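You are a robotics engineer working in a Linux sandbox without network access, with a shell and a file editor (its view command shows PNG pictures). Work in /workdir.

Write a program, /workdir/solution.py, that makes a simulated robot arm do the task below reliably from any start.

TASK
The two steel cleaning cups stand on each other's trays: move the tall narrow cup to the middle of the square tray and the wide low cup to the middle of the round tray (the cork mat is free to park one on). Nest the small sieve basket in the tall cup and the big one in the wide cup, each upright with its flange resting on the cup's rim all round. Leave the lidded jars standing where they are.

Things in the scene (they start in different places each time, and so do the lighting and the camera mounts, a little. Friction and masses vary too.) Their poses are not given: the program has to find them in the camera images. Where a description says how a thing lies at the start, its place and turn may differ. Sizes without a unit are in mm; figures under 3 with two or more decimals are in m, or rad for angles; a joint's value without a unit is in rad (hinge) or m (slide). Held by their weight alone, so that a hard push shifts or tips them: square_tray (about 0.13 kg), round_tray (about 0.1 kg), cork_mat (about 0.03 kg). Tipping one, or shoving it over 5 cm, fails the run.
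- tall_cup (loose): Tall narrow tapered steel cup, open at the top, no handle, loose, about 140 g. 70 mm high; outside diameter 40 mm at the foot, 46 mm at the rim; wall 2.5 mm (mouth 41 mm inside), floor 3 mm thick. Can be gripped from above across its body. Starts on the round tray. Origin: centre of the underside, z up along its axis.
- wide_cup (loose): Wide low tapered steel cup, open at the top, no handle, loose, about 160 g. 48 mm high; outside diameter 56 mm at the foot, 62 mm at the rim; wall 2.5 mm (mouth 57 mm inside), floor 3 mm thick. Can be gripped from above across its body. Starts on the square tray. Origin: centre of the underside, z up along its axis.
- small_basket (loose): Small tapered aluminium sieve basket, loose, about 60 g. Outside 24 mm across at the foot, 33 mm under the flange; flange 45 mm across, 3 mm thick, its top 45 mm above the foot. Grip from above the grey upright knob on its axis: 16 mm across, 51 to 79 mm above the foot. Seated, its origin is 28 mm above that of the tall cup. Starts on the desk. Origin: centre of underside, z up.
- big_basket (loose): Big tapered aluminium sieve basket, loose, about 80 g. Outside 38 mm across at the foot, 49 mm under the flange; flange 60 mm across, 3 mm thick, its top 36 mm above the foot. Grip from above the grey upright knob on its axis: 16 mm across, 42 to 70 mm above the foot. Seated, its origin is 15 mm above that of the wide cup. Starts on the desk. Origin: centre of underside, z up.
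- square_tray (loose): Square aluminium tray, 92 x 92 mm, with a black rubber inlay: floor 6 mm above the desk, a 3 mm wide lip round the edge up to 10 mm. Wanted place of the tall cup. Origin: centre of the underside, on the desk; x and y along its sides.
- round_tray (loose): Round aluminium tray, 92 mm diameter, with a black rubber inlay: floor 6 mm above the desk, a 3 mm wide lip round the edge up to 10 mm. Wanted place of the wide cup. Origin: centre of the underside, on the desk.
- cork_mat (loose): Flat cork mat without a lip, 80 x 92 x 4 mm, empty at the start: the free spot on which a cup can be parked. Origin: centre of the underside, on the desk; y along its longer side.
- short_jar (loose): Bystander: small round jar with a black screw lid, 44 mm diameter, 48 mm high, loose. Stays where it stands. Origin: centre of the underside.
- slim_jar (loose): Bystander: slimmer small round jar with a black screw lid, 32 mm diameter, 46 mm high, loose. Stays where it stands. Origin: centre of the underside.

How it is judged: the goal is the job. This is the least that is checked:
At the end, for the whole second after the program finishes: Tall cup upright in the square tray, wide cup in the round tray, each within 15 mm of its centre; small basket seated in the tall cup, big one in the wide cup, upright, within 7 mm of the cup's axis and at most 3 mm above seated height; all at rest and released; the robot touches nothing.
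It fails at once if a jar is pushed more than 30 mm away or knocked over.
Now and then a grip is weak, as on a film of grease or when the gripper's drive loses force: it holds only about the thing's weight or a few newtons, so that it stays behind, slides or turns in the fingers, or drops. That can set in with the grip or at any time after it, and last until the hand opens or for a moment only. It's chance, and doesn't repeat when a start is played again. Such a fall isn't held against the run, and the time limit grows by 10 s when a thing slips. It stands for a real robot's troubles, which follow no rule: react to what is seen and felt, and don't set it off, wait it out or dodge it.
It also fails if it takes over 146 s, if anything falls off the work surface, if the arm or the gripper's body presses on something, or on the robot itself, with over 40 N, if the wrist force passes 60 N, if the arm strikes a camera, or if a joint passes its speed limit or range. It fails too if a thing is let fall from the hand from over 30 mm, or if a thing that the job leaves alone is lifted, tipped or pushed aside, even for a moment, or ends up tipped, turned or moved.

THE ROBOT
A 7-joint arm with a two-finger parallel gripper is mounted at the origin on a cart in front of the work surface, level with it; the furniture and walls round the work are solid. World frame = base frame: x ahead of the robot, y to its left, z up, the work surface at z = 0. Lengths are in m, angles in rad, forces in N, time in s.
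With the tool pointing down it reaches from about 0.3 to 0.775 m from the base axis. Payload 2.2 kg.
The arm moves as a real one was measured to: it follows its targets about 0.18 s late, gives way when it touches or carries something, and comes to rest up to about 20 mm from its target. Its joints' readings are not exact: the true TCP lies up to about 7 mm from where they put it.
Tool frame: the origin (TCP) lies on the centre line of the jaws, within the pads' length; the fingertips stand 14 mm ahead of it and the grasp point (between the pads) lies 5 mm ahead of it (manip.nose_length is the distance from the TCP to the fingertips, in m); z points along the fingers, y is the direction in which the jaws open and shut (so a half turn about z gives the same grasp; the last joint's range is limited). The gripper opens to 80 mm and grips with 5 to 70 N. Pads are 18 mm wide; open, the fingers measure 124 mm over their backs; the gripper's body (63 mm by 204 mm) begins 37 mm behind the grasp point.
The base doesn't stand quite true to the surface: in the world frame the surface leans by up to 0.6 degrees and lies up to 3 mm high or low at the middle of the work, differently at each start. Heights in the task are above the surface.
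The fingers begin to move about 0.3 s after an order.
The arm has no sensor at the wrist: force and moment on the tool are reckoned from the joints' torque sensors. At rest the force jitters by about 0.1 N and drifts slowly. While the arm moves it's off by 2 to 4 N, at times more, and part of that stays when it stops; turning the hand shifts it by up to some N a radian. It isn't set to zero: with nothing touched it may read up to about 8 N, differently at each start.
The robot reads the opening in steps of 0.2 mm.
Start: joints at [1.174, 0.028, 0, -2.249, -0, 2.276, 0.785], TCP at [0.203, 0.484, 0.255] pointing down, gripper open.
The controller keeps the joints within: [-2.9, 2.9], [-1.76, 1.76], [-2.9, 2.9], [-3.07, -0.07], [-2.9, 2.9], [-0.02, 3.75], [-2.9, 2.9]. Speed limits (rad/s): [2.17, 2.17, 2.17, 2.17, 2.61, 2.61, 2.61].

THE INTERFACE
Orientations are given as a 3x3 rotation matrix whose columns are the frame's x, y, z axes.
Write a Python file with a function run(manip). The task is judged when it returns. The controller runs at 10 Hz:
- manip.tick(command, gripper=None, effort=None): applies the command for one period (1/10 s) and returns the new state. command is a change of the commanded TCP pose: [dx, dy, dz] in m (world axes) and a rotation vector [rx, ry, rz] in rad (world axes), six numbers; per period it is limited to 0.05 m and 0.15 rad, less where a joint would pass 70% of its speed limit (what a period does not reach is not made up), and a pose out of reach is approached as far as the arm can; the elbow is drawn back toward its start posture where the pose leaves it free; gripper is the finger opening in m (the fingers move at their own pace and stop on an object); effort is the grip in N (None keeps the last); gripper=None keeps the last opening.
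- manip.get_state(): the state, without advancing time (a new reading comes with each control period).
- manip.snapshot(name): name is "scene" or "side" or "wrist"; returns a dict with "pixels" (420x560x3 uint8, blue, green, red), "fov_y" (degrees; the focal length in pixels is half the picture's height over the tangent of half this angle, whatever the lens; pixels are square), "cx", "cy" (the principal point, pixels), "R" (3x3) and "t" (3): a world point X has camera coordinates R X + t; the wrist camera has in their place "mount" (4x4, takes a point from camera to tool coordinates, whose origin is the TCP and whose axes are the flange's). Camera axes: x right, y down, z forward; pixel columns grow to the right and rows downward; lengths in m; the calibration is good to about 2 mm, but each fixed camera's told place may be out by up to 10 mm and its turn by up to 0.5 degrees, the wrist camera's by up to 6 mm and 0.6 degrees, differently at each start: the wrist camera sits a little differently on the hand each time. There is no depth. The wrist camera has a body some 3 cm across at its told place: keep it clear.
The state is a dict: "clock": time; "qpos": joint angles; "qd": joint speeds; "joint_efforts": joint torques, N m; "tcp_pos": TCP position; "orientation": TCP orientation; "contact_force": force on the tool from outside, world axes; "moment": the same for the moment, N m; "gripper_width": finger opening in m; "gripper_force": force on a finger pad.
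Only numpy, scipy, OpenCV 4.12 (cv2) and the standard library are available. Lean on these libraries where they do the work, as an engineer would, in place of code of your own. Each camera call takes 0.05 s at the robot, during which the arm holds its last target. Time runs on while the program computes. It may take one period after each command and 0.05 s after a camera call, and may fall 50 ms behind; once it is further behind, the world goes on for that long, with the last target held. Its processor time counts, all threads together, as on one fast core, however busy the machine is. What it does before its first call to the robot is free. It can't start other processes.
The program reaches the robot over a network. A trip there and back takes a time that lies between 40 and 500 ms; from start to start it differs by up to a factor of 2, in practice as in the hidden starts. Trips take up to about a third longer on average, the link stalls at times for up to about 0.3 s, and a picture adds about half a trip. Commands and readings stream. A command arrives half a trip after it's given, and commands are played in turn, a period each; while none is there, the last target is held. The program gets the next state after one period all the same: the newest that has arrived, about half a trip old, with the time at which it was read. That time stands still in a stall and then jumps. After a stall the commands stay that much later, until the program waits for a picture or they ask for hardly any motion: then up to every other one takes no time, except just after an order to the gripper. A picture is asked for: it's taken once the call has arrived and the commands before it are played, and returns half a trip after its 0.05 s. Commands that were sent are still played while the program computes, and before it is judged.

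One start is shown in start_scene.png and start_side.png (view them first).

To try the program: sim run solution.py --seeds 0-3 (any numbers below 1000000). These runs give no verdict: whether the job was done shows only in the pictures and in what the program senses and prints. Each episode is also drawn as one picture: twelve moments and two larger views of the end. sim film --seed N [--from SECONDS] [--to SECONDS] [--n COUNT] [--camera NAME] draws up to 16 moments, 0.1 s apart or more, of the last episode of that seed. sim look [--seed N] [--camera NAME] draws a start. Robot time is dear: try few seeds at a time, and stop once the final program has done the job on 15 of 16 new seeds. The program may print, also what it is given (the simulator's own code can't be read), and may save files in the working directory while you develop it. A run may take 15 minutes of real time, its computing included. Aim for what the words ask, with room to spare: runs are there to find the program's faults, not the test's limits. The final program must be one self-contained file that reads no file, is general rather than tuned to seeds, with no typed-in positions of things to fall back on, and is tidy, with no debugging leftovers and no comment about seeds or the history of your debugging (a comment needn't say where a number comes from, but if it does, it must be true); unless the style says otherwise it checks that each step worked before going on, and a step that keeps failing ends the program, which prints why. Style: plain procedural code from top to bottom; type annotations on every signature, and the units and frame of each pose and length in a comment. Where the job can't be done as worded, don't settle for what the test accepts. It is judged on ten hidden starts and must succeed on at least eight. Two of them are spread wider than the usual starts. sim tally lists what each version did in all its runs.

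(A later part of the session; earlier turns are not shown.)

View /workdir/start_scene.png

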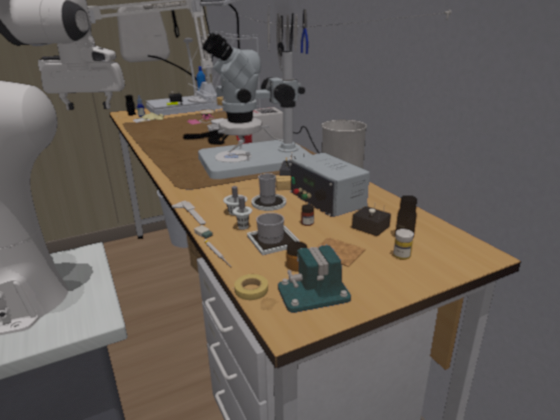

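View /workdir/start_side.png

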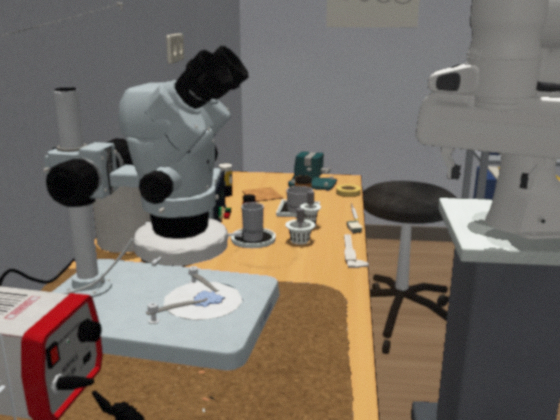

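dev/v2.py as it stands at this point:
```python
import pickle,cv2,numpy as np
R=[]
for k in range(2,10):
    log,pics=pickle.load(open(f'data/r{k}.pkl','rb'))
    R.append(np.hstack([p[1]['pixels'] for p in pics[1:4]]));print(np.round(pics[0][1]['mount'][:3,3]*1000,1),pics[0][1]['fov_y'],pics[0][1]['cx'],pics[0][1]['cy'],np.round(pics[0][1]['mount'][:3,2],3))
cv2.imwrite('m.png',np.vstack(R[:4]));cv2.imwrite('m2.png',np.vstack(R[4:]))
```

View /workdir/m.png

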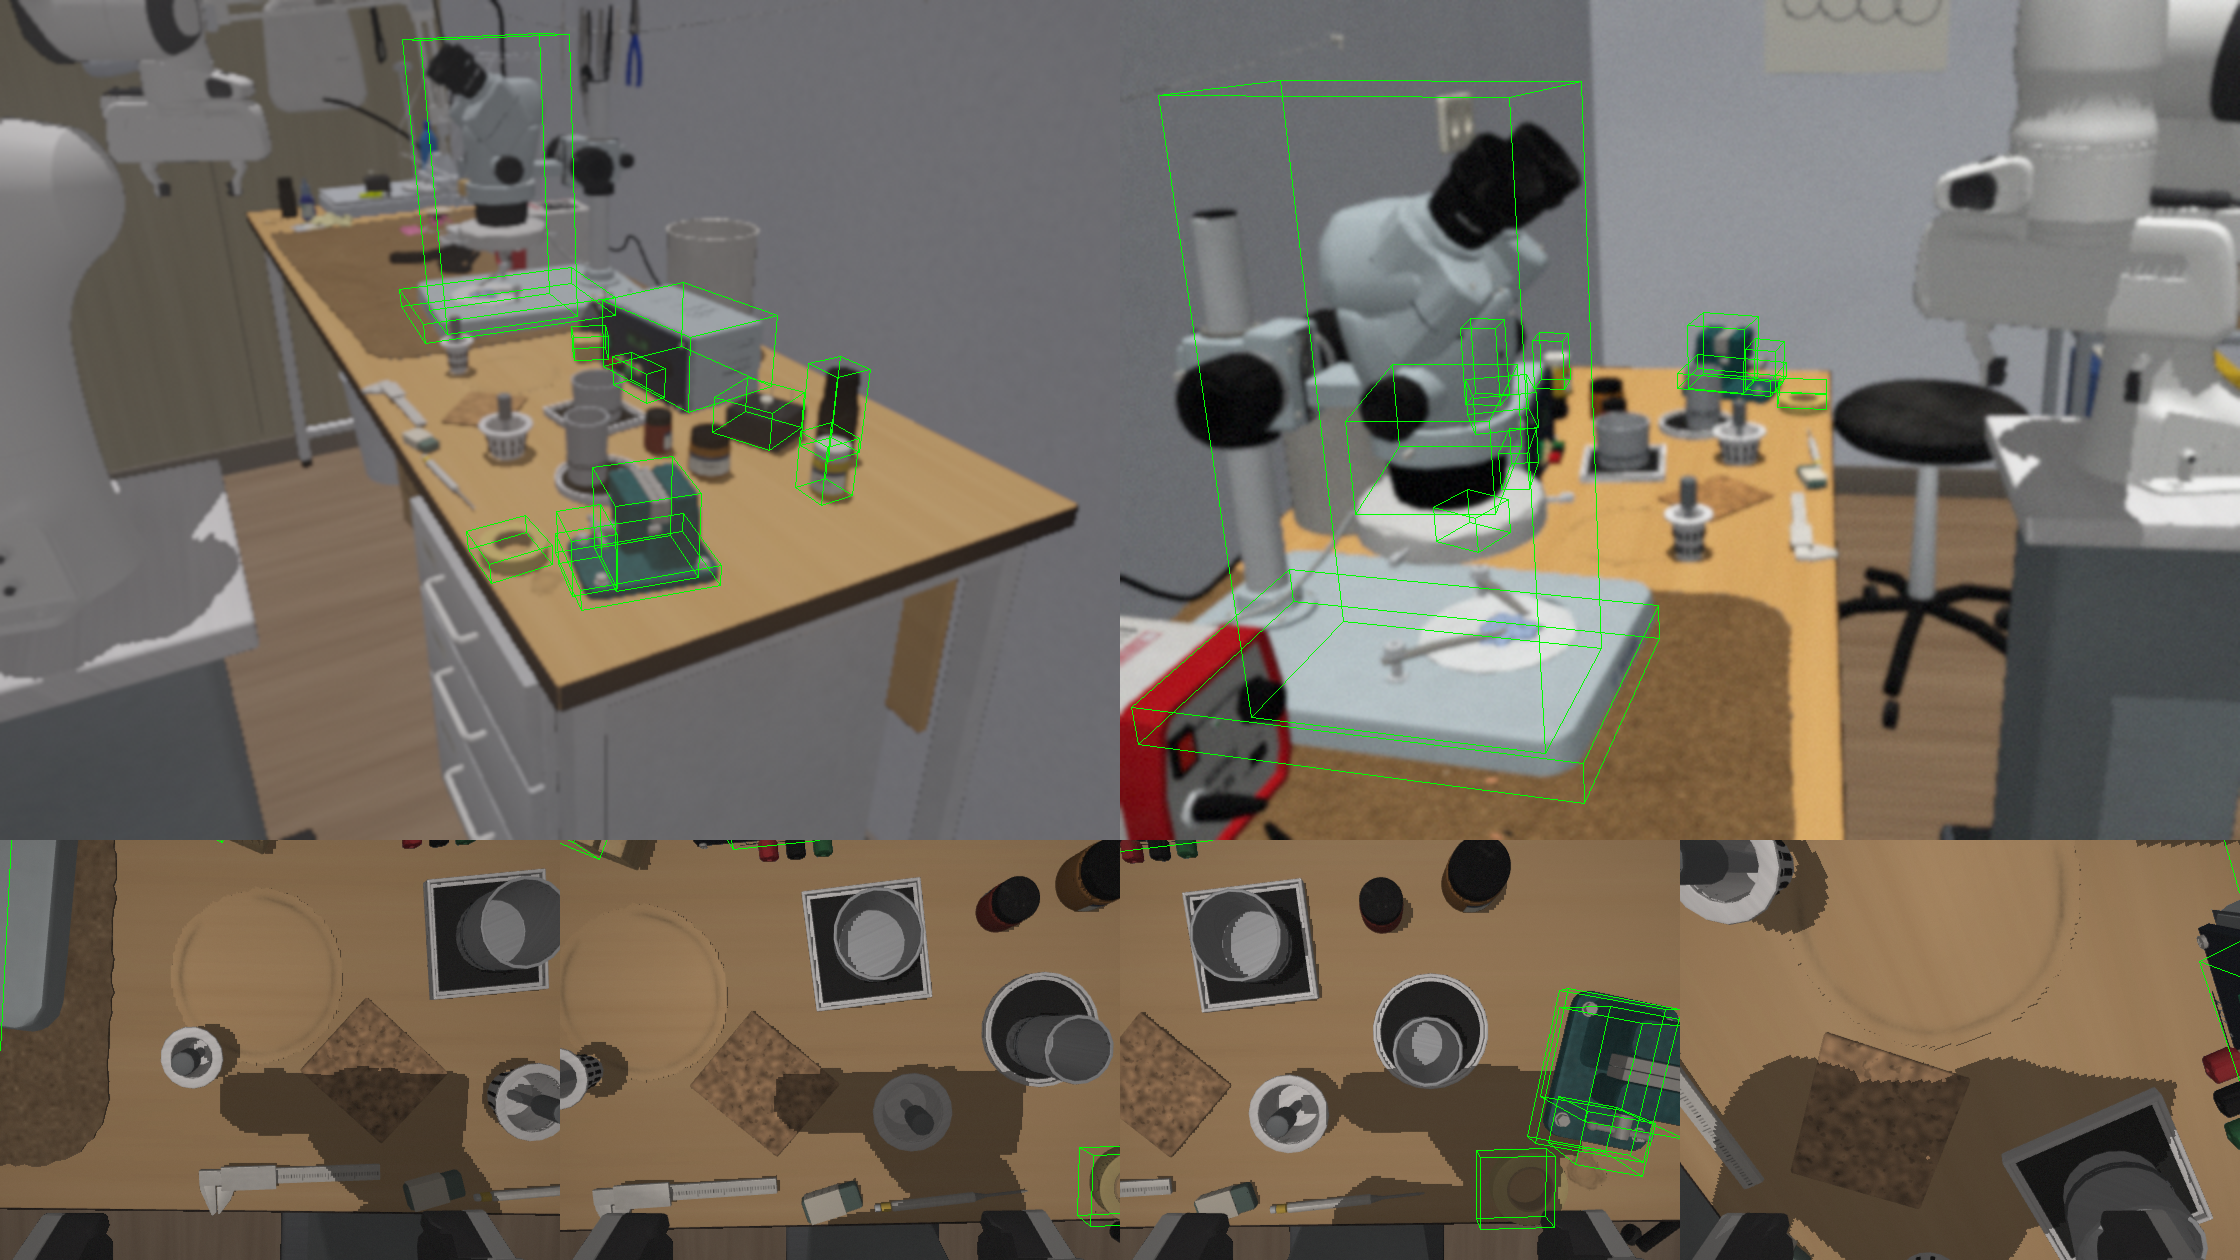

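```bash
cd /workdir; cat > solution.py <<'E'
"""Swap the two cleaning cups between their trays and nest a sieve basket in each.

Everything is found with the wrist camera, by fitting the things' known outlines to edges
in its pictures. Conventions, unless a comment says otherwise: lengths in m, angles in rad,
forces in N, times in s; a pose is a 4x4 matrix that takes points from a thing's (or the
tool's, or the camera's) frame to the world frame as the arm's joint readings give it.
"""
from dataclasses import dataclass, field
from typing import Any

import cv2
import numpy as np
from scipy.optimize import least_squares
from scipy.spatial.transform import Rotation

cv2.setNumThreads(1)
Array = np.ndarray
Scene = dict[str, Array]  # name of a thing -> its pose in the world
Cone = tuple[float, float, float, float]  # lower radius, lower z, upper radius, upper z
MM = 0.001
PERIOD = 0.1  # s
UP = np.array([0.0, 0.0, 1.0])

# ---------------------------------------------------------------- the things

# Each thing's bulk as a stack of cones; mm, in the thing's frame.
SOLIDS = {
    "tall_cup": [(20, 0, 23, 70)],
    "wide_cup": [(28, 0, 31, 48)],
    "small_basket": [(12, 0, 16.5, 42), (22.5, 42, 22.5, 45), (8, 51, 8, 79)],
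    "big_basket": [(19, 0, 24.5, 33), (30, 33, 30, 36), (8, 42, 8, 70)],
    "short_jar": [(22, 0, 22, 48)],
    "slim_jar": [(16, 0, 16, 46)],
    "round_tray": [(46, 0, 46, 10)],
    "square_tray": [(62, 0, 62, 10)],
    "cork_mat": [(58, 0, 58, 4)],
}
# The edges that show in pictures: radius (the square tray: half its side) and z in mm in
# the thing's frame, +1 if brighter inside, and whether only the camera's side of it shows.
RINGS = {
    "tall_cup": [(22.65, 70, 1, False), (20.35, 70, -1, False), (19.8, 0, 1, True)],
    "wide_cup": [(30.6, 48, 1, False), (28.4, 48, -1, False), (27.8, 0, 1, True)],
    "small_basket": [(22.3, 45, 1, False), (14.7, 45, -1, False), (7.4, 79, 1, False)],
    "big_basket": [(29.7, 36, 1, False), (22.7, 36, -1, False), (7.4, 70, 1, False)],
    "short_jar": [(22, 48, -1, False)],
    "slim_jar": [(16, 46, -1, False)],
    "round_tray": [(45.8, 10, 1, False), (40, 6.5, -1, False)],
    "square_tray": [(46, 10, 1, False), (40, 6.5, -1, False)],
}
# Height of a thing's origin above that of the support it rests on or in; m.
SEAT = {"round_tray": 6 * MM, "square_tray": 6 * MM, "cork_mat": 4 * MM,
        "tall_cup": 28 * MM, "wide_cup": 15 * MM}
# Where each thing belongs, and how far off that support's axis it may be left; m.
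HOME = {"wide_cup": ("round_tray", 6 * MM), "tall_cup": ("square_tray", 6 * MM),
        "big_basket": ("wide_cup", 1.5 * MM), "small_basket": ("tall_cup", 2 * MM)}
# Height of the TCP above the thing's origin, width gripped, opening to come and go with; m.
GRIP = {"tall_cup": (58 * MM, 45 * MM, 68 * MM), "wide_cup": (42 * MM, 61 * MM, 80 * MM),
        "small_basket": (69 * MM, 16 * MM, 44 * MM), "big_basket": (60 * MM, 16 * MM, 44 * MM)}
GRIP_FORCE = 30.0  # N

# The bench's fixed equipment, measured in the pictures, as boxes to keep clear of:
# centre x, y, length, width (m, world), turn about z (rad), height (m).
FURNITURE = [
    (0.745, 0.128, 0.140, 0.190, 0.1, 0.100),  # power supply
    (0.667, 0.110, 0.030, 0.075, 0.1, 0.040),  # its terminals
    (0.480, -0.228, 0.075, 0.070, -0.2, 0.088),  # vise jaws
    (0.425, -0.222, 0.040, 0.050, -0.2, 0.055),  # vise screw
    (0.468, -0.232, 0.125, 0.090, -0.2, 0.022),  # vise foot
    (0.678, 0.258, 0.050, 0.050, -0.4, 0.035),  # wooden block
    (0.650, 0.490, 0.320, 0.200, -0.1, 0.030),  # microscope foot
    (0.640, 0.500, 0.220, 0.140, -0.1, 0.430),  # microscope
    (0.735, -0.055, 0.075, 0.075, 0.4, 0.050),  # pin block
    (0.705, -0.205, 0.040, 0.040, 0.0, 0.065),  # pill bottle
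    (0.775, -0.135, 0.045, 0.045, 0.0, 0.100),  # brown bottle
    (0.375, -0.162, 0.060, 0.060, 0.0, 0.020),  # tape roll
    (0.380, 0.110, 0.035, 0.420, 0.0, 0.014),  # tools along the front edge
]
# The part of the desk that is searched, as a grid of world x, y; m.
CELL = 1.25 * MM
AREA = np.array([[0.37, -0.26], [0.69, 0.40]])
GRID = np.stack(np.meshgrid(*[np.arange(a, b, CELL) for a, b in AREA.T], indexing="ij"), axis=-1)

# ---------------------------------------------------------------- the robot

# Modified Denavit-Hartenberg rows of the arm: a (m), d (m), alpha (rad).
LINKS = [(0, 0.333, 0), (0, 0, -np.pi / 2), (0, 0.316, np.pi / 2), (0.0825, 0, np.pi / 2),
         (-0.0825, 0.384, -np.pi / 2), (0, 0, np.pi / 2), (0.088, 0, np.pi / 2)]
FLANGE_TO_TCP = 0.0986  # m
# How the arm gives way: springs at the flange (N/m, N m/rad) and in the joints (N m/rad),
# against each joint's steady load and dry friction (N m), fitted to recorded motions.
FLANGE_SPRING = np.diag([750.0, 750, 750, 15, 15, 15])
JOINT_SPRING = np.diag([40.0, 30, 50, 25, 35, 25, 10])
JOINT_LOAD = np.array([-0.6, -1.45, -0.9, 0.85, 0.1, 0.08, -0.06])
JOINT_FRICTION = np.array([0.35, 1.55, 0.3, 1.35, 0.6, 0.42, 0.45])
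PAD_CORNER = np.array([4.8, 0.0, 13.6]) * MM  # the pad tips as the camera sees them; tool frame
FINGERTIP = 14 * MM  # ahead of the TCP


class StepFailed(Exception):
    """A step did not have the effect it should have had."""


@dataclass
class Arm:
    manip: Any
    state: dict
    goal: Array  # pose the TCP is meant to have
    command: Array  # pose last commanded: the goal plus what friction and load take away
    mount: Array = field(default_factory=lambda: np.eye(4))  # wrist camera -> tool
    sliding: Array = field(default_factory=lambda: np.zeros(7))  # joints' last directions, -1..1
    trim: Array = field(default_factory=lambda: np.zeros(3))  # summed tracking error; m, world
    trail: list[Array] = field(default_factory=list)  # TCP goal of each period; m, world
    opening: float = 0.08  # as last ordered; m
    held_width: float = 0.0  # opening around the thing being carried, else 0; m


@dataclass
class View:
    pixels: Array
    lens: Array  # camera matrix; pixels
    camera: Array  # pose of the camera
    tool: Array  # pose of the TCP
    hand: Array  # 1 where a finger covers the picture
    metal: Array  # log brightness, raised where grey: metal beats the desk even in shadow
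    red: Array  # log of the red channel


# ---------------------------------------------------------------- geometry

def make_pose(position: Array, rotation: Array = np.eye(3)) -> Array:
    pose = np.eye(4)
    pose[:3, :3], pose[:3, 3] = rotation, position
    return pose


def transform(pose: Array, points: Array) -> Array:
    return points @ pose[:3, :3].T + pose[:3, 3]


def nudged(pose: Array, change: Array) -> Array:
    """The pose shifted by change[:3] and turned in place by change[3:], in world axes."""
    turn = Rotation.from_rotvec(change[3:]).as_matrix()
    return make_pose(pose[:3, 3] + change[:3], turn @ pose[:3, :3])


def change_between(start: Array, end: Array) -> Array:
    """The shift and rotation vector, in world axes, that nudge one pose into the other."""
    turn = Rotation.from_matrix(end[:3, :3] @ start[:3, :3].T).as_rotvec()
    return np.r_[end[:3, 3] - start[:3, 3], turn]


def at_height(pose: Array, z: float) -> Array:
    return make_pose(np.r_[pose[:2, 3], z], pose[:3, :3])


def pointing_down(position: Array, yaw: float, pitch: float = 0.0) -> Array:
    """A TCP pose; at yaw 0 the jaws open along world y, and pitch turns the camera forward."""
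    return make_pose(position, Rotation.from_euler("ZXY", [yaw, np.pi, pitch]).as_matrix())


def yaw_of(pose: Array) -> float:
    return float(np.arctan2(pose[0, 1], -pose[1, 1]))


def lean_of(pose: Array) -> float:
    return float(np.arccos(np.clip(pose[2, 2], -1, 1)))


def distance_across(first: Array, second: Array) -> float:
    """Horizontal distance between two poses."""
    return float(np.linalg.norm(first[:2, 3] - second[:2, 3]))


def height_of(name: str) -> float:
    return SOLIDS[name][-1][3] * MM


def circle(radius: float, z: float, count: int) -> Array:
    """Points (m) on a level circle whose radius and height are given in mm."""
    angle = np.arange(count) * 2 * np.pi / count
    return np.c_[radius * np.cos(angle), radius * np.sin(angle), np.full(count, z)] * MM


# ---------------------------------------------------------------- the wrist camera

def lens_matrix(shot: dict) -> Array:
    focal = shot["pixels"].shape[0] / 2 / np.tan(np.radians(shot["fov_y"]) / 2)
    return np.array([[focal, 0, shot["cx"]], [0, focal, shot["cy"]], [0, 0, 1]])


def project(lens: Array, camera: Array, points: Array) -> Array:
    """Pixel (column, row) of points given in the frame that the camera's pose is in."""
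    rays = (points - camera[:3, 3]) @ camera[:3, :3] @ lens.T
    return rays[..., :2] / np.maximum(rays[..., 2:], 0.01)


def pad_corners(shots: list[dict]) -> Array:
    """Pixels of the open pads' inner tips, left then right: they are dark in every shot."""
    zoom, first_row = 4, 290
    red = np.max([shot["pixels"][first_row:, :, 2] for shot in shots], axis=0)
    red = cv2.resize(red, None, fx=zoom, fy=zoom)
    corners = []
    for part, mirrored in ((red[:, :170 * zoom], False), (red[:, ::-1][:, :200 * zoom], True)):
        dark = part < 0.5 * (np.percentile(part, 3) + np.median(part))
        dark = cv2.morphologyEx(dark.astype(np.uint8), cv2.MORPH_OPEN, np.ones((9, 9)))
        _, labels, stats, _ = cv2.connectedComponentsWithStats(dark)
        pad = labels == 1 + np.argmax(stats[1:, cv2.CC_STAT_AREA])
        top = np.argmax(pad.sum(axis=1) > 12 * zoom)
        inner = np.nonzero(pad[top + 4 * zoom:top + 14 * zoom].any(axis=0))[0].max() + 1
        top = np.median(np.argmax(pad[:, inner - 24 * zoom:inner - 8 * zoom], axis=0))
        column = red.shape[1] - inner if mirrored else inner
        corners.append([column / zoom - 0.5, top / zoom - 0.5 + first_row])
    return np.array(corners)


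def calibrate_mount(shots: list[dict], opening: float) -> Array:
    """The camera's pose in the tool frame, corrected so that the pads are where they appear."""
    seen = pad_corners(shots)
    corners = PAD_CORNER + np.outer([-1, 1], [0, opening / 2, 0])
    told, lens = shots[0]["mount"], lens_matrix(shots[0])

    def misfit(change: Array) -> Array:
        error = project(lens, nudged(told, change), corners) - seen
        return np.r_[error.ravel() / 0.4, change[:3] / (4 * MM), change[3:] / 0.005]

    change = least_squares(misfit, np.zeros(6), x_scale=MM).x
    if np.linalg.norm(change[:3]) > 14 * MM:
        raise StepFailed("the finger pads are not where the wrist camera should see them")
    return nudged(told, change)


def fill_hull(mask: Array, outline: Array) -> None:
    cv2.fillConvexPoly(mask, cv2.convexHull(np.round(outline).astype(np.int32)), 1)


def make_view(shot: dict, state: dict, mount: Array) -> View:
    pixels, lens = shot["pixels"], lens_matrix(shot)
    tool = make_pose(state["tcp_pos"], state["orientation"])
    hand = np.zeros(pixels.shape[:2], np.uint8)
    for side in (-1, 1):
        finger = [(x, side * (state["gripper_width"] / MM / 2 + y), z)  # mm, tool frame
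                  for x in (-10, 7) for y, z in ((-1, 14), (14, 14), (-1, -20), (26, -20))]
        fill_hull(hand, project(lens, mount, np.array(finger) * MM))
    light = np.log(pixels.astype(np.float32) + 8)
    metal = light[..., 0] + 1.5 * cv2.GaussianBlur(light[..., 0] - light[..., 2], (0, 0), 0.6)
    return View(pixels, lens, tool @ mount, tool, hand, metal, light[..., 2].copy())


def shade(view: View, name: str) -> Array:
    """The image in which this thing's edges show best."""
    return view.red if name.endswith("jar") else view.metal


def lookup(image: Array, places: Array, outside: int = 0) -> Array:
    """The image's values at a 2-D array of pixel positions."""
    return cv2.remap(image, places.astype(np.float32), None, cv2.INTER_LINEAR, borderValue=outside)


def edge_field(image: Array, blur: float) -> Array:
    """The gradient, levelled so that faint edges in shadow count nearly as much as strong ones."""
    smooth = cv2.GaussianBlur(image, (0, 0), blur)
    across, down = cv2.Sobel(smooth, -1, 1, 0), cv2.Sobel(smooth, -1, 0, 1)
    scale = cv2.magnitude(across, down) + 0.24 / blur
    return cv2.merge([across / scale, down / scale])


# ---------------------------------------------------------------- fitting outlines

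def silhouette(view: View, pose: Array, cones: list[Cone]) -> Array:
    """1 where the cones of a thing at this pose cover the picture."""
    mask = np.zeros_like(view.hand)
    for r0, z0, r1, z1 in cones:
        points = np.vstack([circle(r0 + 1, z0, 24), circle(r1 + 1, z1, 24)])
        fill_hull(mask, project(view.lens, view.camera, transform(pose, points)))
    return mask


def ring_points(name: str, radius: float, z: float) -> tuple[Array, Array]:
    """Points (m) along one of the RINGS and their outward directions, in the thing's frame."""
    if name == "square_tray":
        side = np.c_[np.full(16, radius), np.linspace(-0.9, 0.9, 16) * radius, np.full(16, z)] * MM
        turns = Rotation.from_rotvec(np.outer(np.arange(4), UP) * np.pi / 2).as_matrix()
        return np.vstack([side @ turn.T for turn in turns]), np.repeat(turns[:, :, 0], 16, axis=0)
    count = int(np.clip(3.5 * radius, 24, 80))
    return circle(radius, z, count), circle(1 / MM, 0, count)


def visible_edges(view: View, name: str, pose: Array, hidden: Array) -> tuple[Array, Array]:
    """Edge points in sight (m, thing's frame) and the picture's direction to their bright side."""
    eye = transform(np.linalg.inv(pose), view.camera[:3, 3])
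    points, normals = [], []
    for radius, z, sign, near_side_only in RINGS[name]:
        ring, outward = ring_points(name, radius, z)
        at = project(view.lens, view.camera, transform(pose, ring))
        ahead = ring + MM * np.cross(UP, outward)
        along = project(view.lens, view.camera, transform(pose, ahead)) - at
        normal = sign * along[:, ::-1] * [1, -1] / np.linalg.norm(along, axis=1)[:, None]
        above = [cone for cone in SOLIDS[name] if cone[1] > z]
        keep = lookup(hidden | silhouette(view, pose, above), at[None], 1)[0] == 0
        if near_side_only:
            keep &= np.sum(outward * (eye - ring), axis=1) > 0.12 * (eye[2] - z * MM)
        points.append(ring[keep])
        normals.append(normal[keep])
    return np.vstack(points), np.vstack(normals)


def search(view: View, name: str, guesses: list[Array], reach: float, hidden: Array) -> Array:
    """The pose, among the guesses shifted sideways by up to reach, that best matches the edges."""
    edges = edge_field(shade(view, name), 1.5)
    pixel = np.linalg.norm(view.camera[:3, 3] - guesses[0][:3, 3]) / view.lens[0, 0]  # m
    step = max(1.5 * pixel, reach / 20)
    span = np.arange(-reach, reach + step / 2, step)
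    shifts = np.stack(np.meshgrid(span, span, [0.0]), axis=-1).reshape(-1, 1, 3)
    best, best_score = guesses[0], -np.inf
    for guess in guesses:
        points, normals = visible_edges(view, name, guess, hidden)
        if len(points) < 20:
            continue
        at = project(view.lens, view.camera, transform(guess, points[::2]) + shifts)
        scores = np.einsum("spk,pk->s", lookup(edges, at), normals[::2]) / at.shape[1]
        if scores.max() > best_score:
            best_score = scores.max()
            best = make_pose(guess[:3, 3] + shifts[scores.argmax(), 0], guess[:3, :3])
    return best


def refine(view: View, name: str, pose: Array, hidden: Array, z_slack: float,
           lean_slack: float) -> tuple[Array, float]:
    """Pull the outline onto the nearest edges; returns the pose and the share of it that fits.

    The slacks say how far the given pose's height (m) and lean (rad) may be out.
    """
    image = cv2.GaussianBlur(shade(view, name), (0, 0), 0.7)
    slack = np.array([z_slack, lean_slack, lean_slack, 0.1])
    start, support = pose, 0.0
    for window in (4.0, 3.0, 2.0, 2.0):  # pixels to either side of the outline
        points, normals = visible_edges(view, name, pose, hidden)
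        if len(points) < 20:
            return start, 0.0
        at = project(view.lens, view.camera, transform(pose, points))
        steps = np.arange(-window - 0.5, window + 0.6, 0.25)
        lines = at[:, None] + steps[:, None] * normals[:, None]
        sideways = normals[:, None, ::-1] * [1, -1]
        profile = np.mean([lookup(image, lines + k * sideways) for k in (-1.5, 0, 1.5)], axis=0)
        slope = profile[:, 4:] - profile[:, :-4]
        offset = steps[2:-2][slope.argmax(axis=1)]
        found = (slope.max(axis=1) > 0.012) & (np.abs(offset) < window - 0.1)
        if found.sum() < 15:
            return start, 0.0
        edges = at + offset[:, None] * normals

        def misfit(change: Array) -> Array:
            trial = project(view.lens, view.camera, transform(nudged(start, change), points))
            gap = np.sum((trial - edges) * normals, axis=1)[found]
            return np.r_[np.arcsinh(3 * gap / window), change[2:] / slack]

        result = least_squares(misfit, change_between(start, pose), max_nfev=6, ftol=1e-3,
                               x_scale=[MM] * 3 + [0.02] * 3)
        pose = nudged(start, result.x)
        support = np.sum(np.abs(result.fun[:-4]) < 1.4) / len(points)
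    return pose, float(support)


def measure(view: View, name: str, guesses: list[Array], reach: float, in_front: Scene,
            z_slack: float = 3 * MM, lean_slack: float = 0.005) -> Array | None:
    """The thing's pose near one of the guesses, or None if it isn't seen there."""
    hidden = view.hand.copy()
    for other, pose in in_front.items():
        hidden |= silhouette(view, pose, SOLIDS[other])
    pose = search(view, name, guesses, reach, hidden)
    pose, support = refine(view, name, pose, hidden, z_slack, lean_slack)
    return pose if support > 0.55 else None


# ---------------------------------------------------------------- finding things on the desk

def rectify(view: View, image: Array, z: float) -> tuple[Array, Array]:
    """The image laid onto GRID at world height z, and 1 where the camera sees that cell."""
    plane = np.array([[0, CELL, AREA[0, 0]], [CELL, 0, AREA[0, 1]], [0, 0, z], [0, 0, 1]])
    warp = view.lens @ (np.linalg.inv(view.camera) @ plane)[:3]
    size, flags = GRID.shape[1::-1], cv2.INTER_LINEAR | cv2.WARP_INVERSE_MAP
    flat = cv2.warpPerspective(image, warp, size, flags=flags, borderMode=cv2.BORDER_REPLICATE)
    return flat, cv2.warpPerspective(1 - view.hand, warp, size, flags=flags).astype(np.float32)


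def ring_votes(views: list[View], name: str, base: float) -> Array:
    """For each GRID cell, how well the views fit this round thing upright there at z = base."""
    total, weights = 0.0, 0.0
    for view in views:
        votes, cover = [], []
        for radius, z, sign, near_side_only in RINGS[name]:
            if near_side_only:
                continue
            flat, seen = rectify(view, shade(view, name), base + z * MM)
            across, down = cv2.split(edge_field(flat, 0.7))
            half = int(radius * MM / CELL) + 3
            rows, columns = np.mgrid[-half:half + 1, -half:half + 1].astype(np.float32)
            distance = np.hypot(rows, columns) + 1e-6
            band = np.exp(-2 * (distance - radius * MM / CELL) ** 2)
            band *= -sign / band.sum() / distance
            votes.append(cv2.filter2D(across * seen, -1, band * columns)
                         + cv2.filter2D(down * seen, -1, band * rows))
            cover.append(cv2.blur(seen, (2 * half, 2 * half)))
        weight = np.min(cover, axis=0) ** 4
        total += weight * cv2.dilate(np.mean(votes, axis=0), np.ones((5, 5)))
        weights += weight
    return cv2.GaussianBlur(total / np.maximum(weights, 0.8), (0, 0), 1.5)


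def cork_votes(views: list[View]) -> Array:
    """For each GRID cell, the share of speckled brown in a mat-sized disc around it."""
    total, weights = 0.0, 1e-3
    for view in views:
        green = np.log(view.pixels[..., 1].astype(np.float32) + 8)
        grain = np.abs(cv2.GaussianBlur(green, (0, 0), 1) - cv2.GaussianBlur(green, (0, 0), 2.5))
        grain = cv2.medianBlur(np.clip(grain * 2000, 0, 255).astype(np.uint8), 13)
        brown = view.pixels[..., 2] > 1.3 * view.pixels[..., 0]
        flat, seen = rectify(view, np.clip(grain.astype(np.float32) / 10 - 1, 0, 1) * brown, 4 * MM)
        total += flat * seen
        weights += seen
    disc = cv2.getStructuringElement(cv2.MORPH_ELLIPSE, (int(96 * MM / CELL) | 1,) * 2)
    return cv2.filter2D(total / weights, -1, disc / disc.sum())


def best_cell(votes: Array, taken: Scene, base: float) -> tuple[Array, float]:
    """The pose at the best GRID cell that none of the taken things covers, and its vote."""
    for name, pose in taken.items():
        radius = max(cone[2] for cone in SOLIDS[name]) * MM
        votes = np.where(np.linalg.norm(GRID - pose[:2, 3], axis=-1) < radius, 0, votes)
    cell = np.unravel_index(votes.argmax(), votes.shape)
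    return make_pose(np.r_[GRID[cell], base]), float(votes[cell])


def nearest_view(views: list[View], pose: Array) -> View:
    return min(views, key=lambda view: distance_across(view.camera, pose))


def find_things(views: list[View]) -> Scene:
    """Every thing's pose at the start of the job."""
    scene = {}
    for name, base in (("tall_cup", 6 * MM), ("wide_cup", 6 * MM), ("big_basket", 0.0),
                       ("small_basket", 0.0)):
        guess, _ = best_cell(ring_votes(views, name, base), scene, base)
        scene[name] = measure(nearest_view(views, guess), name, [guess], 8 * MM, {}, 6 * MM)
        if scene[name] is None:
            raise StepFailed(f"cannot find the {name}")
    for name, cup, turns in (("round_tray", "tall_cup", [0.0]),
                             ("square_tray", "wide_cup", np.arange(-0.78, 0.78, 0.06))):
        centre = scene[cup][:3, 3] - SEAT[name] * UP
        guesses = [nudged(make_pose(centre), np.r_[np.zeros(5), turn]) for turn in turns]
        scene[name] = measure(nearest_view(views, scene[cup]), name, guesses, 26 * MM,
                              {cup: scene[cup]}, 6 * MM)
        if scene[name] is None:
            raise StepFailed(f"cannot find the {name}")
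    desk = desk_height(scene)
    for name in ("short_jar", "slim_jar", "cork_mat"):
        votes = cork_votes(views) if name == "cork_mat" else ring_votes(views, name, desk)
        scene[name], vote = best_cell(votes, scene, desk)
        if vote < 0.4:
            raise StepFailed(f"cannot find the {name}")
    return scene


def desk_height(scene: Scene) -> float:
    """World z of the desk, from the trays that stand on it."""
    return (scene["round_tray"][2, 3] + scene["square_tray"][2, 3]) / 2


# ---------------------------------------------------------------- keeping clear

def obstacles(scene: Scene, leave_out: tuple[str, ...]) -> Array:
    """What stands on the desk, as rows of upright discs: x, y, radius, top; m, world."""
    discs = []
    for name in scene.keys() - set(leave_out):
        for r0, z0, r1, z1 in SOLIDS[name]:
            low, high = transform(scene[name], np.outer([z0, z1], UP) * MM)
            top = max(low[2], high[2]) + r1 * MM * np.sin(lean_of(scene[name]))
            discs += [(*point[:2], r1 * MM, top) for point in np.linspace(low, high, 3)]
    for x, y, length, width, turn, height in FURNITURE:
        spans = [np.linspace(-size / 2, size / 2, int(size / 0.02) + 2) for size in (length, width)]
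        points = np.stack(np.meshgrid(*spans, [height]), axis=-1).reshape(-1, 3)
        points = Rotation.from_rotvec(turn * UP).apply(points) + [x, y, desk_height(scene)]
        discs += [(*point[:2], 2 * MM, point[2]) for point in points]
    return np.array(discs)


def hand_parts(opening: float, load: str | None = None) -> Array:
    """Rows of rounded boxes: centre x, y, half sizes x, y, rounding, underside z; m, tool frame."""
    finger = opening / MM / 2 + 11
    parts = [(0, finger, 11, 11, 0, 14), (0, -finger, 11, 11, 0, 14),
             (0, 0, 32, 102, 0, -32), (82, 4, 12, 12, 10, -57)]
    if load:
        parts += [(0, 0, 0, 0, r1, GRIP[load][0] / MM - z0) for _, z0, r1, _ in SOLIDS[load]]
    return np.array(parts) * MM


def side_gaps(places: Array, parts: Array, discs: Array) -> Array:
    """Horizontal gaps [place, part, disc] with the hand pointing down at rows of x, y, yaw."""
    dx, dy = discs[:, 0] - places[:, :1], discs[:, 1] - places[:, 1:2]
    cos, sin = np.cos(places[:, 2:]), np.sin(places[:, 2:])
    x, y = (cos * dx + sin * dy)[:, None], (sin * dx - cos * dy)[:, None]
    centre_x, centre_y, half_x, half_y, rounding, _ = parts.T[..., None]
    return np.hypot(np.maximum(np.abs(x - centre_x) - half_x, 0),
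                    np.maximum(np.abs(y - centre_y) - half_y, 0)) - rounding - discs[:, 2]


def choose_yaw(position: Array, present_yaw: float, parts: Array, discs: Array) -> float:
    """The hand's turn that leaves it room with the TCP at this world position."""
    yaws = np.linspace(-1.75, 1.75, 51)
    last_joint = np.pi / 4 + np.arctan2(position[1], position[0]) - yaws
    yaws = yaws[np.abs(last_joint) < 2.65]
    beside = side_gaps(np.c_[np.tile(position[:2], (len(yaws), 1)), yaws], parts, discs)
    room = np.maximum(beside, position[2] - parts[:, 5:] - discs[:, 3]).min(axis=(1, 2))
    best = np.argmax(np.minimum(room, 14 * MM) - MM * (np.abs(yaws - present_yaw) + np.abs(yaws)))
    if room[best] < 0:
        raise StepFailed("there is no room for the hand")
    return float(yaws[best])


def plan_route(start: Array, end: Array, parts: Array, discs: Array, lowest: float,
               bends: tuple[float, ...]) -> list[Array]:
    """TCP poses from start to end: up, across on a low and clear curve, and down.

    Each bend is a sideways bulge of the curve (m) to try; lowest is a world z for the TCP.
    """
    share = np.linspace(0, 1, 21)[:, None]
    first, last = (np.r_[pose[:2, 3], yaw_of(pose)] for pose in (start, end))
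    sideways = np.cross(UP, last - first) / max(np.linalg.norm((last - first)[:2]), 0.05)
    routes = []
    for bend in bends:
        places = first + share * (last - first) + bend * np.sin(np.pi * share) * sideways
        margin = (6 + 12 * np.sin(np.pi * share[..., None]) ** 0.5) * MM
        needed = np.where(side_gaps(places, parts, discs) < margin, discs[:, 3] + parts[:, 5:], 0)
        z = max(needed.max() + 13 * MM, lowest)
        if np.all((places[:, :2] > AREA[0] + 0.03) & (places[:, :2] < AREA[1] - 0.04)) or not bend:
            routes.append((z + 0.15 * abs(bend), z, places))
    _, z, places = min(routes, key=lambda route: route[0])
    heights = np.maximum(z, start[2, 3] + share[:, 0] * (end[2, 3] - start[2, 3]))
    return [pointing_down(np.r_[place[:2], h], place[2]) for place, h in zip(places, heights)]


# ---------------------------------------------------------------- moving the arm

def jacobian(joints: Array, point: Array) -> Array:
    """Joint rates to the twist (world axes) of the hand at this world point."""
    frame, columns = np.eye(4), []
    for (a, d, alpha), angle in zip(LINKS, joints):
        turn = Rotation.from_euler("XZ", [alpha, angle]).as_matrix()
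        frame = frame @ make_pose(np.array([a, 0, 0]) + d * turn[:, 2], turn)
        columns.append(np.r_[np.cross(frame[:3, 2], point - frame[:3, 3]), frame[:3, 2]])
    return np.array(columns).T


def tick(arm: Arm, goal: Array, trim_z: bool = False) -> None:
    """One period toward the goal, commanding beyond it by what friction will hold back."""
    state = arm.state
    arm.trail.append(goal[:3, 3])
    steady = np.ptp(arm.trail[-6:], axis=0) < 1.5 * MM
    error = np.mean(arm.trail[-5:-2] or arm.trail, axis=0) - state["tcp_pos"]
    wanted = steady[:2].all() * np.array([1, 1, trim_z and steady[2]]) * (np.abs(error) > 0.25 * MM)
    trim = np.clip(arm.trim + 0.16 * np.clip(error, -3 * MM, 3 * MM) * wanted, -6 * MM, 6 * MM)
    if not steady[:2].all():
        trim *= 0.95
    at_tcp = jacobian(state["qpos"], state["tcp_pos"])
    at_flange = jacobian(state["qpos"], state["tcp_pos"] - FLANGE_TO_TCP * state["orientation"][:, 2])
    motion = change_between(arm.goal, goal) + np.r_[(trim - arm.trim) * wanted, 0, 0, 0]
    arm.sliding = np.clip(arm.sliding + np.linalg.pinv(at_tcp) @ motion / 0.001, -1, 1)
    spring = at_flange.T @ FLANGE_SPRING @ at_flange + JOINT_SPRING
    lead = at_tcp @ np.linalg.solve(spring, JOINT_LOAD + JOINT_FRICTION * arm.sliding)
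    command = nudged(goal, lead + np.r_[trim, 0, 0, 0])
    arm.state = arm.manip.tick(change_between(arm.command, command), arm.opening, GRIP_FORCE)
    arm.goal, arm.command, arm.trim = goal, command, trim
    if arm.state["gripper_width"] < arm.held_width - 4 * MM:
        raise StepFailed("it slipped out of the fingers")


def glide(arm: Arm, path: list[Array], speed: float, guard: float = 25.0) -> None:
    """Follow the TCP poses smoothly at up to speed (m/s); stop at a push of over guard (N)."""
    poses = [arm.goal, *path]
    changes = np.array([change_between(a, b) for a, b in zip(poses, poses[1:])])
    times = np.maximum(np.linalg.norm(changes[:, :3], axis=1) / speed,
                       np.linalg.norm(changes[:, 3:], axis=1) / 1.2) + 1e-6
    marks = np.r_[0, np.cumsum(times)]
    count = int(np.ceil((1.5 * marks[-1] + 0.15) / PERIOD))
    share = np.arange(1, count + 1) / count
    force = arm.state["contact_force"]
    for moment in marks[-1] * share ** 2 * (3 - 2 * share):
        leg = min(np.searchsorted(marks, moment), len(path)) - 1
        tick(arm, nudged(poses[leg], changes[leg] * (moment - marks[leg]) / times[leg]))
        if np.linalg.norm(arm.state["contact_force"] - force) > guard:
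            raise StepFailed("the hand ran into something")


def settle(arm: Arm, tolerance: float, patience: float = 1.5, trim_z: bool = False) -> None:
    """Hold the goal until the TCP rests within tolerance (m) of it, or patience (s) is over."""
    for count in range(round(patience / PERIOD)):
        before = arm.state
        tick(arm, arm.goal, trim_z)
        passed = arm.state["clock"] - before["clock"]
        resting = np.linalg.norm(arm.state["tcp_pos"] - before["tcp_pos"]) < 5 * MM * passed
        error = (arm.state["tcp_pos"] - arm.goal[:3, 3]) * [1, 1, trim_z]
        if count >= 3 and resting and np.linalg.norm(error) < tolerance:
            return


def move_jaws(arm: Arm, opening: float) -> float:
    """Open or close the jaws and wait until they have stopped; returns their opening (m)."""
    arm.opening, arm.held_width = opening, 0.0
    start = arm.state["gripper_width"]
    for _ in range(20):
        before = arm.state
        tick(arm, arm.goal)
        width = arm.state["gripper_width"]
        fresh = arm.state["clock"] - before["clock"] > PERIOD / 2
        stopped = fresh and abs(width - before["gripper_width"]) < 0.4 * MM
        if abs(width - opening) < 2 * MM or (stopped and abs(width - start) > 3 * MM):
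            break
    return arm.state["gripper_width"]


def take_shot(arm: Arm) -> tuple[dict, dict]:
    """A wrist picture and the arm's state when it was taken."""
    shot = arm.manip.snapshot("wrist")
    arm.state = arm.manip.get_state()
    return shot, arm.state


def look(arm: Arm) -> View:
    settle(arm, 10 * MM)
    return make_view(*take_shot(arm), arm.mount)


def travel(arm: Arm, scene: Scene, end: Array, load: str | None = None) -> None:
    """Take the hand, and the load in it, to a TCP pose without touching anything."""
    discs = obstacles(scene, (load,))
    parts = hand_parts(GRIP[load][1] if load else max(arm.opening, arm.state["gripper_width"]), load)
    bends = (0.0, 0.03, -0.03, 0.06, -0.06, 0.09, -0.09, 0.12, -0.12) if load else (0.0,)
    route = plan_route(arm.goal, end, parts, discs, min(arm.goal[2, 3], end[2, 3]), bends)
    if route[0][2, 3] > arm.goal[2, 3] + 2 * MM:
        glide(arm, route[:1], 0.2)
    glide(arm, route, 0.2 if load else 0.3)
    if route[-1][2, 3] > end[2, 3] + 2 * MM:
        glide(arm, [end], 0.2)


# ---------------------------------------------------------------- the steps of the job

def survey(arm: Arm) -> Scene:
    """Calibrate the wrist camera and find everything from three places above the desk."""
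    shots = [take_shot(arm)]
    for y in (0.23, 0.08, -0.07):  # m, world
        glide(arm, [pointing_down(np.array([0.46, y, 0.27]), 0.0, 0.33)], 0.3)
        settle(arm, 10 * MM)
        shots.append(take_shot(arm))
    arm.mount = calibrate_mount([shot for shot, _ in shots], arm.state["gripper_width"])
    return find_things([make_view(shot, state, arm.mount) for shot, state in shots[1:]])


def viewing_height(name: str, pose: Array) -> float:
    """World z for the TCP from which a thing right below is seen whole."""
    return pose[2, 3] + height_of(name) + (30 if name.endswith("basket") else 42) * MM


def pick(arm: Arm, scene: Scene, name: str) -> Array:
    """Grip the thing from above; returns its pose in the tool frame."""
    grip_height, width, opening = GRIP[name]
    parts, discs = hand_parts(opening), obstacles(scene, (name,))
    yaw = choose_yaw(scene[name][:3, 3] + grip_height * UP, yaw_of(arm.goal), parts, discs)
    arm.opening = opening
    above = pointing_down(scene[name][:3, 3], yaw)
    travel(arm, scene, at_height(above, viewing_height(name, scene[name])))
    seen = measure(look(arm), name, [scene[name]], 12 * MM, {})
    if seen is None:
        raise StepFailed("it is not where it was")
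    scene[name] = seen
    grasp = pointing_down(transform(seen, grip_height * UP), yaw)
    glide(arm, [at_height(grasp, seen[2, 3] + height_of(name) + FINGERTIP + 8 * MM), grasp], 0.08, 12.0)
    settle(arm, 1.5 * MM, trim_z=True)
    in_hand = np.linalg.inv(make_pose(arm.state["tcp_pos"], arm.state["orientation"])) @ seen
    closed = move_jaws(arm, 0.0)
    if abs(closed - width) > 3 * MM:
        raise StepFailed(f"the jaws closed to {closed / MM:.0f} mm")
    arm.held_width = closed
    return in_hand


def measure_load(view: View, name: str, in_hand: Array) -> Array:
    """The carried thing's pose in the world, allowing for its having slid in the fingers."""
    guesses = [view.tool @ make_pose(slide * UP) @ in_hand for slide in np.arange(-2, 25, 2) * MM]
    seen = measure(view, name, guesses, 4 * MM, {}, 2 * MM, 0.02)
    if seen is None:
        raise StepFailed("it does not sit in the fingers as it should")
    return seen


def place(arm: Arm, scene: Scene, name: str, in_hand: Array, support: str) -> None:
    """Set the carried thing down in the middle of the support, and let go."""
    grip_height, _, opening = GRIP[name]
    nesting = support.endswith("cup")
    centre = scene[support][:3, 3]
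    yaw = choose_yaw(centre + (SEAT[support] + grip_height) * UP, yaw_of(arm.goal),
                     hand_parts(opening), obstacles(scene, (name, support)))
    hover = height_of(support) + 16 * MM  # of the thing's foot above the support's origin
    glide(arm, [at_height(arm.goal, arm.goal[2, 3] + 18 * MM)], 0.1)
    travel(arm, scene, pointing_down(centre + (hover + grip_height) * UP, yaw), name)
    for gap in (14 * MM, -1 * MM) if nesting else (-2 * MM,):  # left above the seat
        view = look(arm)
        load = measure_load(view, name, in_hand)
        in_hand = np.linalg.inv(view.tool) @ load
        if support in RINGS:
            seen = measure(view, support, [scene[support]], 10 * MM, {name: load})
            if seen is None:
                raise StepFailed(f"the {support} is not where it was")
            scene[support] = seen
        neck = SOLIDS[name][0][3] * MM * UP * nesting  # the point to centre; thing's frame
        target = transform(scene[support], (SEAT[support] + gap) * UP + neck)
        end = pointing_down(view.tool[:3, 3] + target - transform(load, neck), yaw)
        glide(arm, [at_height(end, 0.8 * arm.goal[2, 3] + 0.2 * end[2, 3]), end], 0.05, 12.0)
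        settle(arm, (0.6 if nesting else 2) * MM)
    scene[name] = make_pose(transform(scene[support], SEAT[support] * UP))
    move_jaws(arm, opening)


def inspect(arm: Arm, scene: Scene, name: str) -> None:
    """Draw the open hand up from the thing and see where the thing has come to stand."""
    glide(arm, [at_height(arm.goal, viewing_height(name, scene[name]))], 0.12)
    seen = measure(look(arm), name, [scene[name]], 10 * MM, {}, 3 * MM, 0.02)
    if seen is None:
        raise StepFailed("it is not where it was set down")
    scene[name] = seen


def run(manip: Any) -> None:
    state = manip.get_state()
    start = make_pose(state["tcp_pos"], state["orientation"])
    arm = Arm(manip, state, start, start)
    try:
        scene = survey(arm)
        for name, support in (("tall_cup", "cork_mat"), ("wide_cup", "round_tray"), ("tall_cup", "square_tray"),
                              ("big_basket", "wide_cup"), ("small_basket", "tall_cup")):
            in_hand = pick(arm, scene, name)
            place(arm, scene, name, in_hand, support)
            inspect(arm, scene, name)
            print(name, support, np.round((scene[name] - scene[support])[:3, 3] / MM, 1), round(arm.state["clock"], 1))
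    except StepFailed as failure:
        print(f"Stopped: {failure}")
        for _ in range(10):
            manip.tick(np.zeros(6))
        take_shot(arm)
E
cat > dev/wrap.py <<'E'

# ---- development logger
import pickle as _pk, traceback as _tb, time as _time
_L=dict(ticks=[],fits=[],shots=[],ev=[])
_tick,_measure,_shot,_run=tick,measure,take_shot,run
_A=[None]
def tick(arm,goal,*a,**k):
    _A[0]=arm
    try: return _tick(arm,goal,*a,**k)
    finally: _L['ticks'].append((arm.goal.copy(),arm.command.copy(),arm.state,arm.opening,arm.trim.copy()))
def take_shot(arm):
    r=_shot(arm);_L['shots'].append((r[0],r[1],arm.mount));return r
_refine=refine;_S=[0]
def refine(*a,**k):
    r=_refine(*a,**k);_S[0]=r;return r
def measure(view,name,guesses,reach,front,*a,**k):
    r=_measure(view,name,guesses,reach,front,*a,**k)
    i=[n for n,s in enumerate(_L['shots']) if s[0]['pixels'] is view.pixels][0]
    _L['fits'].append((i,name,_S[0][0],_S[0][1],r is not None,guesses,reach,dict(front),a));return r
def _mark(fn):
    def w(*a,**k):
        _L['ev'].append((len(_L['ticks']),fn.__name__,[x for x in a if isinstance(x,(str,float))],{n:p.copy() for x in a if isinstance(x,dict) for n,p in x.items()}));return fn(*a,**k)
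    return w
for _n in ('pick','place','inspect','move_jaws','look','travel','recover','set_upright'):
    if _n in globals(): globals()[_n]=_mark(globals()[_n])
def run(manip):
    try:
        _run(manip)
        if 'extra' in globals(): extra(_A[0])
    except Exception: _tb.print_exc(file=__import__('sys').stdout)
    finally:
        _L['mount']=_A[0].mount
        _pk.dump(_L,open('data/last.pkl','wb'))
E
cat > dev/go.sh <<'E'
#!/bin/bash
cd /workdir; cat solution.py dev/wrap.py $EXTRA > dev/try.py
for s in "$@"; do rm -f data/last.pkl; sim run dev/try.py --seeds $s | grep -v -e '^1 run' -e 'printed:'; mv data/last.pkl data/s$s.pkl; done
E
chmod +x dev/go.sh
cat > dev/t4.py <<'E'
import pickle,sys,time;sys.path.insert(0,'.')
from solution import *
np.set_printoptions(linewidth=200,suppress=True,precision=1)
for k in range(2,10):
    log,pics=pickle.load(open(f'data/r{k}.pkl','rb'));t=time.process_time()
    m=calibrate_mount([p[1] for p in pics[:4]],.0805);sc=find_things([make_view(p[1],p[3],m) for p in pics[1:4]])
    print(k,round(time.process_time()-t,2),*[f'{n[:7]}{p[:3,3]*1000}' for n,p in sc.items()])
E
python3 dev/t4.py && dev/go.sh 0
```

```text
2 2.77 tall_cu[581.3 147.9   7.8] wide_cu[498.9 -93.8   9. ] big_bas[450.4  74.7   0.3] small_b[476.3 170.8  -1.9] round_t[573.8 151.2   0.2] square_[500.5 -89.6   1.3] short_j[586.2   6.2   0.7] slim_ja[622.5 -61.3   0.7] cork_ma[461.2 265.    0.7]
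3 3.12 tall_cu[484.  255.9   9.1] wide_cu[584.4   5.7   8.7] big_bas[523.  172.7   0.9] small_b[477.  106.6  -2.4] round_t[481.3 259.1   0.6] square_[582.3   8.3   1.6] short_j[ 596.2 -142.5    1.1] slim_ja[ 593.7 -236.3    1.1] cork_ma[ 507.5 -118.8    1.1]
4 2.92 tall_cu[508.4  80.9   6.1] wide_cu[588.1 -59.3   8. ] big_bas[434.6 157.4  -2.5] small_b[479.7 -48.7  -3.4] round_t[507.8  75.4  -1.9] square_[586.2 -61.9  -0.2] short_j[ 433.7 -100.    -1.1] slim_ja[ 503.7 -140.    -1.1] cork_ma[481.2 251.2  -1.1]
5 2.85 tall_cu[523.3 223.9  11.1] wide_cu[461.  -15.4  11. ] big_bas[544.3 113.5   2.1] small_b[545.1 -14.1   1. ] round_t[514.4 213.9   3.2] square_[455.   -9.3   3.9] short_j[ 438.7 -112.5    3.6] slim_ja[ 536.2 -152.5    3.6] cork_ma[606.2 -47.5   3.6]
6 2.64 tall_cu[500.4 -78.3   6.5] wide_cu[501.7 211.6   9. ] big_bas[451.5  34.8  -1.2] small_b[479.8 119.8  -2.5] round_t[488.5 -86.1  -1.6] square_[501.7 209.2   0.9] short_j[ 591.2 -150.    -0.3] slim_ja[ 603.7 -216.3   -0.3] cork_ma[587.5  20.   -0.3]
7 2.98 tall_cu[508.6 -42.2  11.1] wide_cu[563.7 262.6  12.2] big_bas[514.4 126.7   1.9] small_b[439.7 152.2   0.4] round_t[510.3 -40.6   2.7] square_[558.7 264.7   4.1] short_j[425.  -96.3   3.4] slim_ja[623.7 -58.8   3.4] cork_ma[602.5  90.    3.4]
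8 2.68 tall_cu[ 594.6 -130.3    9.7] wide_cu[550.3 125.8  11. ] big_bas[433.8  73.1   2.4] small_b[484.3 209.1   0.8] round_t[ 596.3 -130.9    2.2] square_[546.6 123.5   2.9] short_j[595.    6.2   2.6] slim_ja[ 447.5 -120.     2.6] cork_ma[556.2 258.7   2.6]
9 3.01 tall_cu[523.1 215.2   8.2] wide_cu[ 566.1 -114.4    9.6] big_bas[455.  142.5  -0. ] small_b[478.4 -48.7  -1.9] round_t[532.1 208.5   0.3] square_[ 565.  -116.6    1.5] short_j[588.7 -11.3   0.9] slim_ja[ 446.2 -137.5    0.9] cork_ma[488.7  38.7   0.9]
seed 0: ran (32.18 s, 0.78 s of it while the program computed)
  peaks (forces smoothed over 0.04 s; joint_speed as a share of its limit): {'wrist_N': 7.9, 'joint_speed': 0.48}
    tall_cup cork_mat [ 3.  -0.7  5.1] 19.6
    Stopped: the hand ran into something
seed 0 drawn, picture: /workdir/pics/film_11_0.png
```

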